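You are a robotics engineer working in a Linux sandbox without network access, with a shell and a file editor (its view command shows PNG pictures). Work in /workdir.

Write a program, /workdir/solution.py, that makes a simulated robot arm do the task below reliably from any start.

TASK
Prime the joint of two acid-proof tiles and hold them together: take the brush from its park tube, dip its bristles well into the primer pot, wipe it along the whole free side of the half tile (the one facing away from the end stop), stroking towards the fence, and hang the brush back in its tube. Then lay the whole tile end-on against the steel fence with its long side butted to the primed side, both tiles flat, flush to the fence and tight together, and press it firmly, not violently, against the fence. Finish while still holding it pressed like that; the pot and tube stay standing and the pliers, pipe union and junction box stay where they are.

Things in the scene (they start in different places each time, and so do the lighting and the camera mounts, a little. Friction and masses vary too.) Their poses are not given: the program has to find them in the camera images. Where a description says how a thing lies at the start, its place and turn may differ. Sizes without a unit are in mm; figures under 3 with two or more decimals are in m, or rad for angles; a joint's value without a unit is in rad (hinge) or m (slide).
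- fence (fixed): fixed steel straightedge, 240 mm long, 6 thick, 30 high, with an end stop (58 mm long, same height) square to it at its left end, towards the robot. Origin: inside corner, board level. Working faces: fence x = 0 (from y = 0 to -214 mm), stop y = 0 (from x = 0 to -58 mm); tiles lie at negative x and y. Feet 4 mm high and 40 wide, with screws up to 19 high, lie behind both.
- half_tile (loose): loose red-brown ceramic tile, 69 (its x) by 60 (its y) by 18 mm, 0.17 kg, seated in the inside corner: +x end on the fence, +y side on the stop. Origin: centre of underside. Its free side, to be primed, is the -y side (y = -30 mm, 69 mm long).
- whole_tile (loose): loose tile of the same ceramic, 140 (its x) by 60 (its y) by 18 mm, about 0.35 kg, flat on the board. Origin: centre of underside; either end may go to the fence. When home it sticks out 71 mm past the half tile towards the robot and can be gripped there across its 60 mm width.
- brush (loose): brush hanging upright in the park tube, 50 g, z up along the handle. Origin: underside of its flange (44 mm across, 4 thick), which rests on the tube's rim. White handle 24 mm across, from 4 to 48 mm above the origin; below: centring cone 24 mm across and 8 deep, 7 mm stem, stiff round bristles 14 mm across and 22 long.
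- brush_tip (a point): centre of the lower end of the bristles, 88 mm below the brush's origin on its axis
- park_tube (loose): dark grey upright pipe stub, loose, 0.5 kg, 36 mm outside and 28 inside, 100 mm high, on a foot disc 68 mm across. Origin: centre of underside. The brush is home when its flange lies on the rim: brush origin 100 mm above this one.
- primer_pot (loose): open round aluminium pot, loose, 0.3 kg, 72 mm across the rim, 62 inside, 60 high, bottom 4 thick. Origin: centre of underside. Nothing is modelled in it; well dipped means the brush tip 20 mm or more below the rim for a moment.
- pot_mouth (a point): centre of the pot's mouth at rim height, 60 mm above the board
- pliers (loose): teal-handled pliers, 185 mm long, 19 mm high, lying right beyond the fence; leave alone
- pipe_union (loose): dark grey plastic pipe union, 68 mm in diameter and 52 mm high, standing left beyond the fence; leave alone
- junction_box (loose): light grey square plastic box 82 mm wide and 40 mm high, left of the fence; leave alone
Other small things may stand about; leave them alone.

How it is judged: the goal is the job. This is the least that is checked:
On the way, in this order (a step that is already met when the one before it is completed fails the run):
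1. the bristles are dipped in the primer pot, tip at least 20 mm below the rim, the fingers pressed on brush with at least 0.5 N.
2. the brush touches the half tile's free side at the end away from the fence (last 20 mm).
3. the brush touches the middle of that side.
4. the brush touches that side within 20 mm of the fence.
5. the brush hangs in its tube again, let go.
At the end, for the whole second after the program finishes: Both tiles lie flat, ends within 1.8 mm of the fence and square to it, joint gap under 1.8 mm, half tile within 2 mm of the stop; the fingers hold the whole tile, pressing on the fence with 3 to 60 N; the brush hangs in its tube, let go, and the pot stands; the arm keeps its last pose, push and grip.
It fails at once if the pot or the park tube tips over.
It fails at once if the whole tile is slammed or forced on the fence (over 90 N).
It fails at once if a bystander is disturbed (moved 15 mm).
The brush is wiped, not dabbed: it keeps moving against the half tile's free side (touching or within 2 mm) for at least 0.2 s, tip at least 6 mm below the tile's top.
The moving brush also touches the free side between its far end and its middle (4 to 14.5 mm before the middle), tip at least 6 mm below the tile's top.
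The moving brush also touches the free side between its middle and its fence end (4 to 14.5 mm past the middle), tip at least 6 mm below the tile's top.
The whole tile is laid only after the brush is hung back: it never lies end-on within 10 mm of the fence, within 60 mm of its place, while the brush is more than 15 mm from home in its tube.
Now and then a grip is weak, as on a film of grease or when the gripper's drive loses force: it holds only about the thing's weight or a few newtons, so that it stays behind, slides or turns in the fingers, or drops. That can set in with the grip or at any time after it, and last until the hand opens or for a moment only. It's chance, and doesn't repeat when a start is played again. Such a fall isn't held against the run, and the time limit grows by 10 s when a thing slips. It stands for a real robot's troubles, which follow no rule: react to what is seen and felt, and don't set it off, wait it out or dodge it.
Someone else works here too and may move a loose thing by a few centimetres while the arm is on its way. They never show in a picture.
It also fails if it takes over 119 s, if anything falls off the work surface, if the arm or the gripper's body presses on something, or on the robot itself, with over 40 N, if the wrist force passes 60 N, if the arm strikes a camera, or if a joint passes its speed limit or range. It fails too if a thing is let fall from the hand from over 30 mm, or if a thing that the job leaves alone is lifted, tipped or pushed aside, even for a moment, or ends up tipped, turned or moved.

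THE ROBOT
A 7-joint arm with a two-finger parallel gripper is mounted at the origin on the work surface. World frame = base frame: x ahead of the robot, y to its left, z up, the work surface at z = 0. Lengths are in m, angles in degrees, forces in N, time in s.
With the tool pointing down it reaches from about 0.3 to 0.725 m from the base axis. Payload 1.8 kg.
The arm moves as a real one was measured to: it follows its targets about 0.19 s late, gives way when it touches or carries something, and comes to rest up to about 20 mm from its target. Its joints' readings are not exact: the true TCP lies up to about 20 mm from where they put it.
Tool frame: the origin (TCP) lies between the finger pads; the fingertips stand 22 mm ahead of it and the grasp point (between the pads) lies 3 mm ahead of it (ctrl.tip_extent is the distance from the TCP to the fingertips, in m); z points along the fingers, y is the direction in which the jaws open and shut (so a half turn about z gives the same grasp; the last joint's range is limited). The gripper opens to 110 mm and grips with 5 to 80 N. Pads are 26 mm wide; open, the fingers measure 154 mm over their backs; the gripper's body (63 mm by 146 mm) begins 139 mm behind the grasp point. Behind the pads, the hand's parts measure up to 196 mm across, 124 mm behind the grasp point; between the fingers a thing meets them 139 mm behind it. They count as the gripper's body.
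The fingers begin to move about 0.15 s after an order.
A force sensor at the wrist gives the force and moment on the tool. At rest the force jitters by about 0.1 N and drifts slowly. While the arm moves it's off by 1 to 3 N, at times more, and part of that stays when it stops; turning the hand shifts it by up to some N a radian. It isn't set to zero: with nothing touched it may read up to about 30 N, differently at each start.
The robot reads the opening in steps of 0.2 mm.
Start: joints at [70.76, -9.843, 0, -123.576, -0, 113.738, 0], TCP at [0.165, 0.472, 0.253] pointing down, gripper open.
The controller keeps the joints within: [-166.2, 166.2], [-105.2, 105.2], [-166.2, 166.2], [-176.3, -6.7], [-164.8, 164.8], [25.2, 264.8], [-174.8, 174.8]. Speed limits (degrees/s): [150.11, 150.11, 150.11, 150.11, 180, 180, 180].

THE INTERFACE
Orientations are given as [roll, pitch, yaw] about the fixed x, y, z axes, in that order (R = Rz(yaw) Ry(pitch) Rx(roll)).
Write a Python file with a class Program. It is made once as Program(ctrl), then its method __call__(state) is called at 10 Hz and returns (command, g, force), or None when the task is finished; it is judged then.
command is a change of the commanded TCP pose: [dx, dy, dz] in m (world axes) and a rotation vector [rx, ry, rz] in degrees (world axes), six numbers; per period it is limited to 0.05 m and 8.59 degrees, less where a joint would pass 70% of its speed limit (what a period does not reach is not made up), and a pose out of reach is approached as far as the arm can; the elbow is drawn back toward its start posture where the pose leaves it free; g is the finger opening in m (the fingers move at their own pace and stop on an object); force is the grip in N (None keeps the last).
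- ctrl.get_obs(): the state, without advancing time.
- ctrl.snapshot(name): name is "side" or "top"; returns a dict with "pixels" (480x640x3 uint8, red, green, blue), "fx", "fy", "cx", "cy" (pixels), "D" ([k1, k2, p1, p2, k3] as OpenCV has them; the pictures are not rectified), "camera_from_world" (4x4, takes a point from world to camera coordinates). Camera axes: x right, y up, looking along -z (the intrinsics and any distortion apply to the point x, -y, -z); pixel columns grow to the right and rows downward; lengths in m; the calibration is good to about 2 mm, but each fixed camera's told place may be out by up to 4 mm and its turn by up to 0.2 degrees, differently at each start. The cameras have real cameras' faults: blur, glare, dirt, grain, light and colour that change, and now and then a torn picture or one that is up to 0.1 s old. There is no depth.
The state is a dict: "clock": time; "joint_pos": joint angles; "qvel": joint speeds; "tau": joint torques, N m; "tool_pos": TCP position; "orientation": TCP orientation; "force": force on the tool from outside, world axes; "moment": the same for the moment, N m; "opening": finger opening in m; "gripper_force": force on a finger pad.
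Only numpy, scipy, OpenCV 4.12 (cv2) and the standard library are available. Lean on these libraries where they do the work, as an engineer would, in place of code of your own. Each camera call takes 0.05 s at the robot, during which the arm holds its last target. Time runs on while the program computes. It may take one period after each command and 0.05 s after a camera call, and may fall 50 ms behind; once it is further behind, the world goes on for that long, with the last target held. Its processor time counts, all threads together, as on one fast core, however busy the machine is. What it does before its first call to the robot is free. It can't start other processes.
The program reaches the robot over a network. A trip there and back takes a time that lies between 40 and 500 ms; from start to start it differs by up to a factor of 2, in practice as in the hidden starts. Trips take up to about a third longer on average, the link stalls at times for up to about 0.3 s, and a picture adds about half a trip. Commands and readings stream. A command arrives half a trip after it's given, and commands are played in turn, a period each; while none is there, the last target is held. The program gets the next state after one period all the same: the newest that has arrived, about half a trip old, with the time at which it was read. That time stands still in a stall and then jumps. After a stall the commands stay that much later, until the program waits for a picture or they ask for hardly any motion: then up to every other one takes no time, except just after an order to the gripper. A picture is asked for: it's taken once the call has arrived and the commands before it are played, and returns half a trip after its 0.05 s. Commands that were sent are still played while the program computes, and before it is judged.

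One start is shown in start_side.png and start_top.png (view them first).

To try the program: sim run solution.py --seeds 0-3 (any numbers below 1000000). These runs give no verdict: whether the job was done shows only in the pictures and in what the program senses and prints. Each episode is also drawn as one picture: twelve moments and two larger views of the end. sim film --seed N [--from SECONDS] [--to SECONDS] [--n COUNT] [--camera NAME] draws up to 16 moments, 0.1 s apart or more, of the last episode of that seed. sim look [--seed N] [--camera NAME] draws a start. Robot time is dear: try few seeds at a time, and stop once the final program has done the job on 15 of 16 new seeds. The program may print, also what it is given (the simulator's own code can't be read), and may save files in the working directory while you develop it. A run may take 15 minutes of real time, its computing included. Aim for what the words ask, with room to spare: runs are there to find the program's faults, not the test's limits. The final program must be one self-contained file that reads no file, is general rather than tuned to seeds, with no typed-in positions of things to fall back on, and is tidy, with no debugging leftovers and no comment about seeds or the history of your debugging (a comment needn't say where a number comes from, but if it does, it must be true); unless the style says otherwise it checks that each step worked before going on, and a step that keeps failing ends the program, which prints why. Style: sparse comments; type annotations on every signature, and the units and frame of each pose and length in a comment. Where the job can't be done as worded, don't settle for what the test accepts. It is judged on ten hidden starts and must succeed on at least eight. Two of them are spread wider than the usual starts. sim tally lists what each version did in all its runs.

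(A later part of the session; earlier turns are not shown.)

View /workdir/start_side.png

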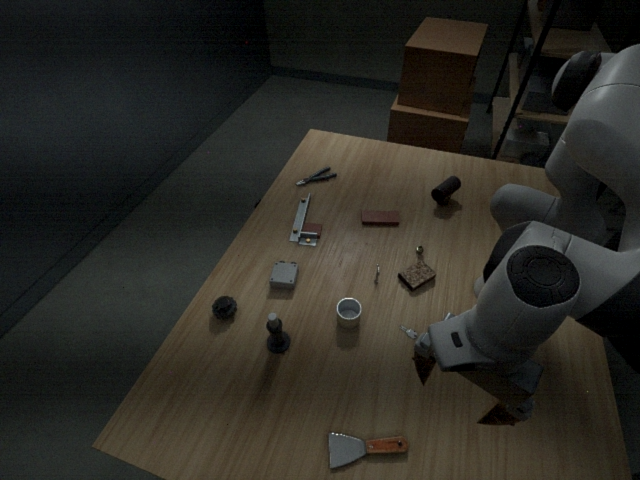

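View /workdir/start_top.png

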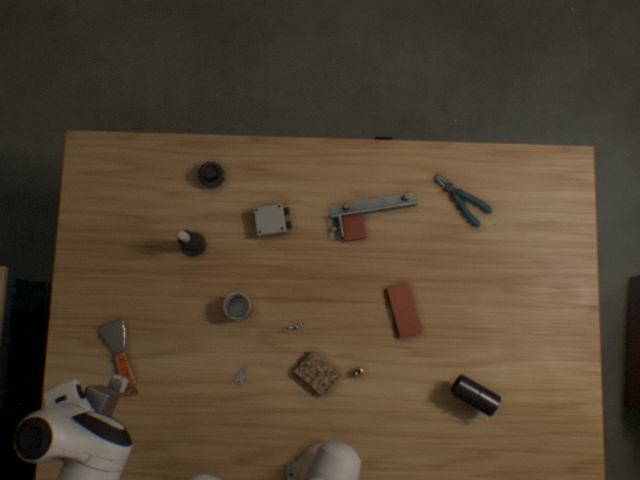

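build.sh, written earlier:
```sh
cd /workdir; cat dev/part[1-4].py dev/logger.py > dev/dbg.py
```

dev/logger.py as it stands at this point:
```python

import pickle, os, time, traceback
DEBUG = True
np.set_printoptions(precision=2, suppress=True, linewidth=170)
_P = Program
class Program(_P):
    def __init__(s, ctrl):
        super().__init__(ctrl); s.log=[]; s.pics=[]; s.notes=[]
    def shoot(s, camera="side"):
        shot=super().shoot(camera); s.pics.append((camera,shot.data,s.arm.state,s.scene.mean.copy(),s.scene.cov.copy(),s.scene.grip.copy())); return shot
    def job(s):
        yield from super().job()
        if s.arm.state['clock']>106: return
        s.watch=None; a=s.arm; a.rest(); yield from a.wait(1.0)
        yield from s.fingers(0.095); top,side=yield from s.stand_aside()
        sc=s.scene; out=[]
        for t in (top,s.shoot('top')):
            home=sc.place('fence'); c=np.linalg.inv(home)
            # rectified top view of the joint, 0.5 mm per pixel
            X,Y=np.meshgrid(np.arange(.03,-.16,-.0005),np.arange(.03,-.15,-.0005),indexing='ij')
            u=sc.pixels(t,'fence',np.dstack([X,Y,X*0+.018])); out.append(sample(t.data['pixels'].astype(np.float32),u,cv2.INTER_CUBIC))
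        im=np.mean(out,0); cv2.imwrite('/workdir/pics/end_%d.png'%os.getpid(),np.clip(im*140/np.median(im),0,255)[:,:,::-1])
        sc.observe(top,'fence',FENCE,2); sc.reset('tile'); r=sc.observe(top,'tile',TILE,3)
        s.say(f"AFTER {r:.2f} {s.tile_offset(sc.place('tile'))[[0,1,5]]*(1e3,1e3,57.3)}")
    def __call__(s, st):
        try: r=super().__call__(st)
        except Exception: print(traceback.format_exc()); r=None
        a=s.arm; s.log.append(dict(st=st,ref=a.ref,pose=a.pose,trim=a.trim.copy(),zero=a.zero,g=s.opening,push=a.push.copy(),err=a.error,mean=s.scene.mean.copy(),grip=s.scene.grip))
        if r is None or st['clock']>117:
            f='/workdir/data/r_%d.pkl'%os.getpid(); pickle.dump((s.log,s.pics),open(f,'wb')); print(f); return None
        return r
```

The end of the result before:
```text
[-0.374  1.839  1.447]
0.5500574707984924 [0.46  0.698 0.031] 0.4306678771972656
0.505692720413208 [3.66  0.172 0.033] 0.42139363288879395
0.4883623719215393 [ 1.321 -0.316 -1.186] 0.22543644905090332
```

```bash
cd /workdir; sed -i 's/np.clip(im\*140\/np.median(im),0,255)\[:,:,::-1\]/np.clip(im*140\/np.median(im),0,255)[:,:,::-1].astype(np.uint8)/' dev/logger.py; sh dev/build.sh; sim run dev/dbg.py --seeds 10-13 > out2.txt; grep -vE "drawn|^     \[" out2.txt | cut -c1-190
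```

```text
seed 10: ran (88.57 s, 1.36 s of it while the program computed)
  peaks (forces smoothed over 0.04 s; joint_speed as a share of its limit): {'wrist_N': 21.09, 'joint_speed': 0.36}
  printed:
      9.0 s    tube 0.71 [0.32 0.06]
     12.3 s    tube 0.64 [ 0.45 -0.01]
     16.0 s    held 0.70 0.67 [-0.22  1.5   0.15]
     16.0 s  brush taken
     20.0 s    pot 0.69 [-0.76  0.24]
     20.0 s    held 0.60 0.59 [-0.06  1.25  0.01]
     23.3 s  pot bottom 0.4
     23.9 s    pot 0.66 [-1.56  0.67]
     23.9 s  brush dipped 56 mm below the rim
     29.0 s    held 0.62 0.57 [-1.61 -0.01  0.3 ]
     33.0 s  side [-64.75 -66.89   5.54]
     37.1 s  stroke 35 [[-64.55 -64.62 -58.84 -49.61 -42.72 -35.19 -27.5  -19.17 -11.09]
     39.6 s    held 0.54 0.50 [-0.82 -0.08  1.02]
     39.6 s  side wiped from 65 to 7 mm off the fence, tip 5 to 7 mm above the board, 0.2 to 3.2 N
     44.1 s    tube 0.71 [-0.37  0.4 ]
     44.1 s    held 0.68 0.66 [-0.89  1.18  0.02]
     49.5 s  rim [ 1.45 -0.26 -0.31]
     51.1 s    tube 0.63 [ 1.15 -0.03]
     51.1 s  brush hung back
     56.0 s    tile 0.78 [-0.01 -0.23 -3.65]
     58.7 s    tile 0.63 [0.22 0.2  7.29]
     59.9 s  tile taken
     62.3 s    held 0.66 0.63 [1.41 1.   0.22]
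     65.2 s    held 0.71 0.71 [0.12 2.63 0.91]
     67.0 s    [-7.06 -9.03  2.42 -0.1  -0.3  -0.19] [-0.15 -0.21 -3.38] [-0.05  0.07  0.09]
     67.5 s    [-7.45 -7.76  0.63 -0.18 -0.14 -0.01] [ 0.4   0.5  -0.58] [-0.24  0.12  0.05]
     68.4 s    [-7.9  -7.54  0.26  0.09 -0.09 -0.51] [0.01 1.24 4.41] [-0.39 -0.17  0.1 ]
     68.9 s    [-7.92 -2.88  0.23  0.03 -0.09 -0.01] [-0.01  2.7   6.33] [-0.77 -0.06 -0.  ]
     69.4 s    [-7.93  0.12  0.25 -0.03 -0.09  0.42] [0.01 3.6  7.01] [-1.12 -0.06 -0.13]
     69.9 s    [-7.88  0.17  0.33 -0.14 -0.1   0.49] [-0.03  4.6   6.19] [-1.3   0.01 -0.22]
     70.6 s    [-7.95  0.31  0.32 -0.04 -0.09  0.29] [0.   6.48 5.15] [-2.03  0.04 -0.08]
     71.1 s    [-7.87  0.34  0.41 -0.04 -0.08  0.29] [-0.01  6.6   2.92] [-2.14  0.05 -0.12]
     71.6 s    [-7.8   0.36  0.28 -0.06  0.17  0.46] [1.25 7.02 3.29] [-2.18  0.49 -0.25]
     72.1 s    [-7.68  0.28  0.26 -0.08  0.2   0.77] [2.17 6.95 4.48] [-2.15  0.44 -0.29]
     72.6 s    [-7.42  0.19  0.35 -0.08  0.16  0.96] [2.35 6.64 3.42] [-2.15  0.69 -0.3 ]
     73.1 s    [-7.37  0.2   0.32  0.    0.15  1.01] [2.81 6.85 3.34] [-2.18  0.84 -0.34]
     73.6 s    [-7.27  0.19  0.34 -0.05  0.14  1.04] [4.28 6.93 4.57] [-2.1   1.39 -0.4 ]
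     74.1 s    [-6.06  0.14  0.46 -0.1   0.08  1.07] [5.07 6.67 4.25] [-2.22  1.48 -0.36]
     74.6 s    [-1.14  0.21  0.61 -0.05 -0.15  1.07] [4.2  7.09 1.73] [-2.31  1.37 -0.38]
     75.1 s    [-0.19  0.23  0.56  0.04 -0.14  1.08] [7.33 7.27 4.42] [-2.31  2.33 -0.39]
     75.6 s    [-0.12  0.22  0.38 -0.01  0.37  1.1 ] [9.1  6.89 4.41] [-2.12  2.97 -0.48]
     76.1 s    [-0.08  0.21  0.37 -0.04  0.43  1.12] [10.16  6.43  4.09] [-2.03  3.17 -0.52]
     76.6 s    [ 0.08  0.22  0.43 -0.03  0.41  1.1 ] [12.13  6.55  5.01] [-2.13  3.96 -0.45]
     77.1 s    [ 0.22  0.22  0.47 -0.02  0.39  1.08] [14.08  6.59  5.99] [-2.16  4.65 -0.41]
     78.9 s  done: pushing with 19 N at the fence and 7 N at the joint; by the arm's reckoning the tile is off by [0.7 0.2 0.7] mm, [-0.   0.3  1.1] degrees
     86.9 s  AFTER 0.00 [-119.63 -141.86  -18.93]
    /workdir/data/r_10904.pkl
seed 11: ran (83.06 s, 1.48 s of it while the program computed)
  peaks (forces smoothed over 0.04 s; joint_speed as a share of its limit): {'wrist_N': 20.83, 'joint_speed': 0.37}
  printed:
      6.6 s    tube 0.64 [ 0.71 -0.37]
     10.3 s    tube 0.61 [ 0.8  -0.04]
     13.5 s    held 0.54 0.53 [-0.25 -0.02  0.49]
     13.5 s  brush taken
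     17.3 s    pot 0.64 [-1.05 -1.64]
     17.3 s    held 0.59 0.60 [-0.39 -0.29  0.56]
     20.1 s  pot bottom -1.1
     20.5 s    pot 0.58 [0.28 0.02]
     20.5 s  brush dipped 56 mm below the rim
     23.7 s    held 0.63 0.62 [-1.54 -0.84  1.17]
     26.7 s  side [-64.03 -65.65   6.77]
     30.7 s  stroke 34 [[-63.93 -63.82 -55.83 -47.66 -39.79 -32.61 -24.72 -17.17  -9.33]
     32.7 s    held 0.53 0.53 [-0.78 -0.73  1.43]
     32.7 s  side wiped from 64 to 7 mm off the fence, tip 5 to 8 mm above the board, 1.6 to 2.8 N
     36.2 s    tube 0.67 [-1.1   1.08]
     36.2 s    held 0.56 0.55 [-0.68  0.56  0.24]
     41.6 s  rim [ 0.91  0.72 -0.46]
     42.9 s    tube 0.61 [ 1.36 -0.62]
     42.9 s  brush hung back
     48.1 s    tile 0.80 [ 0.95  0.66 -9.46]
     51.3 s    tile 0.80 [0.31 0.05 4.34]
     52.4 s  tile taken
     54.1 s    held 0.70 0.72 [ 0.16 -1.76 -0.44]
     58.6 s    held 0.71 0.70 [-0.18  0.39 -0.67]
     58.6 s  the pot or the tube stands close: coming in low from the side
     61.6 s    [-8.58 -7.45  0.64 -0.12  0.04 -0.24] [-0.2  -0.6  -2.87] [ 0.01  0.08 -0.01]
     62.5 s    [-9.38 -7.84 -0.67 -0.17  0.17 -0.3 ] [0.84 1.08 6.03] [-0.58  0.23  0.02]
     63.0 s    [-9.37 -5.52 -0.63 -0.01  0.06 -0.14] [0.35 2.43 5.  ] [-0.56 -0.14 -0.08]
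     63.5 s    [-10.78   0.32  -0.57   0.01  -0.01   0.57] [-0.79  1.49  1.7 ] [-0.58 -0.31 -0.06]
     64.0 s    [-10.79   0.49  -0.57  -0.05  -0.04   0.63] [0.18 2.02 4.2 ] [-0.59  0.15 -0.26]
     64.5 s    [-10.71   0.5   -0.54  -0.08  -0.05   0.59] [1.48 2.6  5.52] [-0.81  0.61 -0.11]
     65.0 s    [-10.65   0.7   -0.57  -0.11   0.11   0.41] [1.67 3.19 4.46] [-1.02  0.46 -0.08]
     65.5 s    [-10.5    1.19  -0.61  -0.02   0.18   0.06] [1.25 4.06 3.44] [-1.31  0.4  -0.09]
     66.4 s    [-10.48   1.32  -0.58  -0.08   0.15   0.07] [1.62 6.79 5.06] [-2.13  0.58 -0.2 ]
     66.9 s    [-10.33   1.36  -0.48  -0.08   0.14   0.07] [2.92 7.01 3.45] [-2.18  0.97 -0.22]
     67.4 s    [-9.99  1.39 -0.42 -0.07  0.11  0.07] [3.67 6.55 2.34] [-2.1   1.24 -0.26]
     67.9 s    [-6.24  1.43 -0.34 -0.01 -0.08  0.12] [4.1  6.75 3.14] [-2.17  1.5  -0.34]
     68.4 s    [-0.95  1.52 -0.21  0.04 -0.26  0.14] [4.38 6.89 3.46] [-2.44  1.67 -0.36]
     68.9 s    [ 1.92  1.55 -0.19  0.02 -0.24  0.13] [5.66 7.38 3.71] [-2.44  2.   -0.35]
     69.4 s    [ 1.94  1.51 -0.27 -0.07  0.05  0.13] [6.62 7.52 3.79] [-2.33  2.36 -0.35]
     69.9 s    [ 2.01  1.5  -0.28 -0.11  0.16  0.14] [8.39 7.42 3.99] [-2.2   2.78 -0.41]
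     70.4 s    [ 2.05  1.49 -0.28 -0.07  0.16  0.15] [8.59 6.81 3.97] [-2.12  2.97 -0.41]
     70.9 s    [ 2.15  1.5  -0.25 -0.06  0.15  0.14] [10.18  6.72  4.49] [-2.12  3.48 -0.38]
     71.4 s    [ 2.27  1.52 -0.18 -0.07  0.14  0.15] [11.5   6.82  4.47] [-2.08  3.91 -0.41]
     71.9 s    [ 2.41  1.54 -0.11 -0.06  0.13  0.15] [12.56  6.82  3.02] [-2.09  4.31 -0.39]
     72.4 s    [ 2.55  1.57 -0.07 -0.06  0.12  0.14] [14.71  7.12  4.32] [-2.21  5.16 -0.39]
     74.1 s  done: pushing with 19 N at the fence and 7 N at the joint; by the arm's reckoning the tile is off by [2.9 1.6 0.1] mm, [-0.   0.1  0.1] degrees
     81.6 s  AFTER 0.00 [ 165.49 -327.47   24.49]
    /workdir/data/r_10900.pkl
seed 12: ran (87.53 s, 1.5 s of it while the program computed)
  peaks (forces smoothed over 0.04 s; joint_speed as a share of its limit): {'wrist_N': 23.32, 'joint_speed': 0.57}
  printed:
      9.9 s    tube 0.72 [-0.21  0.29]
     13.0 s    tube 0.70 [0.57 0.01]
     16.7 s    held 0.58 0.60 [0.37 0.53 0.49]
     16.7 s  brush taken
     19.3 s    pot 0.65 [ 0.19 -6.71]
     19.3 s    held 0.46 0.44 [-0.65 -1.31  0.61]
     22.5 s  pot bottom 0.1
     23.1 s    pot 0.62 [ 1.32 -0.17]
     23.1 s  brush dipped 56 mm below the rim
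     27.4 s    held 0.47 0.46 [-1.02  0.83  1.08]
     30.6 s  side [-65.05 -67.7    5.61]
     34.7 s  stroke 35 [[-64.63 -64.65 -60.32 -50.47 -44.39 -37.9  -29.8  -21.   -12.6 ]
     37.2 s    held 0.40 0.44 [-4.43 -0.74  3.48]
     37.2 s  side wiped from 65 to 8 mm off the fence, tip 5 to 7 mm above the board, 0.2 to 3.8 N
     40.7 s    tube 0.77 [-1.12  1.16]
     40.7 s    held 0.56 0.57 [-0.58  0.69  0.59]
     46.6 s  rim [0.78 0.22 0.2 ]
     48.4 s    tube 0.69 [ 1.18 -0.17]
     48.4 s  brush hung back
     54.2 s    tile 0.79 [ 1.22  2.84 -5.55]
     57.4 s    tile 0.74 [ 0.75 -0.88 19.22]
     58.6 s  tile taken
     60.7 s    held 0.78 0.78 [-0.11 -0.25 -0.61]
     64.9 s    held 0.54 0.53 [-3.02  3.94  1.96]
     67.1 s    [-9.68 -9.57  8.64 -0.11  0.12 -0.31] [0.17 2.6  7.14] [-0.55  0.53  0.23]
     67.6 s    [-9.88 -6.42  8.44 -0.01  0.15  0.05] [-0.97  3.47  6.59] [-0.75  0.22  0.24]
     68.1 s    [-11.2   -0.68   8.49   0.07   0.15   0.73] [-1.37  2.74  5.29] [-0.69  0.17  0.19]
     68.6 s    [-11.08  -0.17   8.46   0.11   0.15   0.77] [-0.64  3.94  5.62] [-1.12  0.64  0.18]
     69.5 s    [-10.77  -0.02   8.32   0.07   0.15   0.67] [1.57 6.35 7.19] [-1.89  1.26  0.18]
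     69.9 s    [-10.49   0.01   8.5   -0.02   0.11   0.83] [2.88 6.61 5.53] [-1.98  1.71  0.01]
     70.5 s    [-9.76  0.04  8.88  0.    0.05  0.83] [3.2  6.47 2.85] [-2.09  1.64  0.02]
     71.0 s    [-6.65  0.1   8.45  0.05  0.03  0.84] [2.68 6.66 0.44] [-2.15  0.82 -0.11]
     71.5 s    [-2.13  0.17  2.96  0.07  0.19  0.92] [ 2.17  7.   -1.67] [-2.37  0.9  -0.19]
     72.0 s    [-1.63  0.02  2.8  -0.05  0.14  1.18] [ 3.11  6.69 -1.14] [-2.32  1.13 -0.42]
     72.5 s    [ 0.49 -0.25  2.23 -0.13 -0.2   1.43] [ 3.28  6.64 -1.4 ] [-2.26  1.15 -0.42]
     73.0 s    [ 2.88 -0.12  1.77 -0.07 -0.42  1.36] [ 3.84  6.43 -1.1 ] [-2.1   1.62 -0.48]
     73.5 s    [ 3.03  0.08  1.44 -0.04 -0.18  1.21] [ 6.31  6.66 -0.15] [-2.26  2.13 -0.48]
     74.0 s    [ 3.09  0.21  1.3  -0.08  0.25  1.07] [8.19 6.99 1.57] [-2.32  2.76 -0.42]
     74.5 s    [ 3.11  0.24  0.14 -0.1   0.42  1.03] [9.57 7.13 3.05] [-2.21  2.86 -0.31]
     75.0 s    [ 3.3   0.28 -0.17 -0.1   0.41  1.03] [12.2   7.34  7.01] [-2.35  4.11 -0.28]
     75.5 s    [ 3.44  0.3  -0.13 -0.09  0.38  1.03] [14.23  7.67  8.45] [-2.43  4.84 -0.27]
     77.3 s  done: pushing with 20 N at the fence and 7 N at the joint; by the arm's reckoning the tile is off by [3.9 0.4 0.1] mm, [-0.1  0.3  1. ] degrees
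     86.0 s  AFTER 0.00 [  84.74 -278.71   31.56]
    /workdir/data/r_10901.pkl
seed 13: ran (86.51 s, 1.06 s of it while the program computed)
  peaks (forces smoothed over 0.04 s; joint_speed as a share of its limit): {'wrist_N': 21.22, 'joint_speed': 0.57}; upsets: ['primer_pot was moved 32 mm at 2.2 s']
  printed:
      8.3 s    tube 0.65 [ 0.22 -0.44]
     10.9 s    tube 0.57 [ 0.42 -0.55]
     14.1 s    held 0.55 0.55 [ 0.6  -0.67 -0.18]
     14.1 s  brush taken
     17.0 s    pot 0.75 [-18.36 -26.31]
     17.0 s  the pot has moved by 32 mm
     18.6 s    pot 0.74 [-0.07 -0.61]
     18.6 s    held 0.54 0.53 [-0.45 -2.    0.42]
     21.8 s  pot bottom -1.8
     22.4 s    pot 0.64 [-0.09  0.41]
     22.4 s  brush dipped 57 mm below the rim
     27.0 s    held 0.48 0.48 [-1.02 -1.5   0.22]
     30.8 s  side [-65.24 -67.39   5.78]
     34.7 s  stroke 33 [[-65.33 -64.83 -54.34 -46.93 -39.55 -31.38 -23.43 -15.57  -7.18]
     36.8 s    held 0.43 0.44 [ 0.   -1.8   0.44]
     36.8 s  side wiped from 65 to 7 mm off the fence, tip 5 to 6 mm above the board, 0.5 to 3.0 N
     40.3 s    tube 0.72 [-1.49  1.57]
     40.3 s    held 0.58 0.58 [ 0.69 -0.61 -0.12]
     46.2 s  rim [1.93 1.19 0.21]
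     47.5 s    tube 0.64 [ 1.77 -1.19]
     47.5 s  brush hung back
     52.6 s    tile 0.78 [ 0.4   0.   -0.38]
     55.7 s    tile 0.75 [ -0.32   0.34 -11.46]
     56.8 s  tile taken
     59.4 s    held 0.72 0.70 [ 0.79  0.59 -1.5 ]
     62.4 s    held 0.69 0.67 [-0.87  0.1   0.19]
     64.1 s    [-8.22 -6.34  1.89 -0.11 -0.18  0.16] [ 0.34 -0.38 -3.17] [ 0.08  0.11 -0.04]
     64.6 s    [-9.07 -6.23  0.22 -0.08 -0.03  0.14] [ 0.43 -0.7  -1.32] [ 0.1   0.   -0.06]
     65.1 s    [-9.11 -6.22  0.15 -0.08 -0.02  0.14] [ 0.83 -0.65  1.37] [ 0.14  0.24 -0.05]
     65.7 s    [-9.18 -6.22  0.03 -0.08 -0.01  0.14] [ 2.35 -0.66  6.4 ] [ 0.17  0.67 -0.05]
     66.2 s    [-9.17 -6.14  0.02 -0.08 -0.01  0.14] [2.5  0.49 7.26] [-0.26  0.72 -0.03]
     66.7 s    [-9.19 -6.08  0.02 -0.08 -0.01  0.13] [2.39 1.42 7.11] [-0.6   0.64 -0.02]
     67.2 s    [-9.   -3.5   0.02 -0.01 -0.01  0.08] [0.89 2.18 5.45] [-0.96  0.08 -0.11]
     67.7 s    [-8.75  0.08  0.02  0.04 -0.01  0.31] [0.55 2.14 5.53] [-1.06  0.1  -0.12]
     68.2 s    [-8.72  0.51  0.02  0.04 -0.01  0.18] [0.76 3.97 5.5 ] [-1.73  0.1  -0.08]
     69.1 s    [-8.67  0.81  0.06  0.01 -0.02 -0.06] [1.14 7.26 4.57] [-2.72  0.27 -0.2 ]
     69.6 s    [-8.49  0.81  0.19 -0.01 -0.03 -0.03] [2.1  7.47 2.63] [-2.63  0.67 -0.33]
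     70.1 s    [-8.39  0.8   0.19 -0.01  0.02 -0.03] [3.56 7.35 2.85] [-2.62  1.27 -0.32]
     70.6 s    [-6.73  0.78  0.23 -0.01 -0.02 -0.02] [4.65 7.12 3.93] [-2.51  1.51 -0.28]
     71.1 s    [-2.8   0.77  0.39 -0.02 -0.23  0.  ] [4.52 7.24 2.52] [-2.49  1.45 -0.26]
     71.6 s    [ 0.83  0.76  0.46 -0.03 -0.33  0.02] [4.68 6.91 2.52] [-2.54  1.67 -0.24]
     72.1 s    [ 0.78  0.76  0.31 -0.01 -0.04  0.02] [5.54 7.04 3.38] [-2.62  1.85 -0.24]
     72.6 s    [0.79 0.76 0.21 0.01 0.21 0.02] [6.64 7.16 4.05] [-2.7   2.17 -0.23]
     73.1 s    [0.82 0.79 0.21 0.01 0.22 0.08] [7.21 7.33 4.06] [-2.81  2.16 -0.28]
     73.6 s    [0.96 0.82 0.26 0.01 0.2  0.17] [7.99 8.18 3.68] [-2.98  2.58 -0.29]
     74.1 s    [1.09 0.79 0.3  0.   0.18 0.31] [8.56 8.12 3.49] [-2.93  2.71 -0.28]
     74.6 s    [ 1.25  0.76  0.34 -0.    0.15  0.49] [9.36 7.81 3.54] [-2.84  3.04 -0.29]
     75.1 s    [ 1.38  0.73  0.37 -0.01  0.14  0.55] [11.    7.58  4.43] [-2.74  3.65 -0.33]
     75.6 s    [ 1.54  0.71  0.44 -0.01  0.13  0.56] [13.09  7.42  4.91] [-2.67  4.33 -0.32]
     76.1 s    [ 1.76  0.69  0.55 -0.01  0.11  0.56] [15.48  7.31  4.61] [-2.61  5.19 -0.3 ]
     77.7 s  done: pushing with 20 N at the fence and 7 N at the joint; by the arm's reckoning the tile is off by [2.1 0.7 0.7] mm, [-0.   0.2  0.6] degrees
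     85.0 s  AFTER 0.00 [-57.87 -74.16  37.1 ]
    /workdir/data/r_10903.pkl
4 run
```

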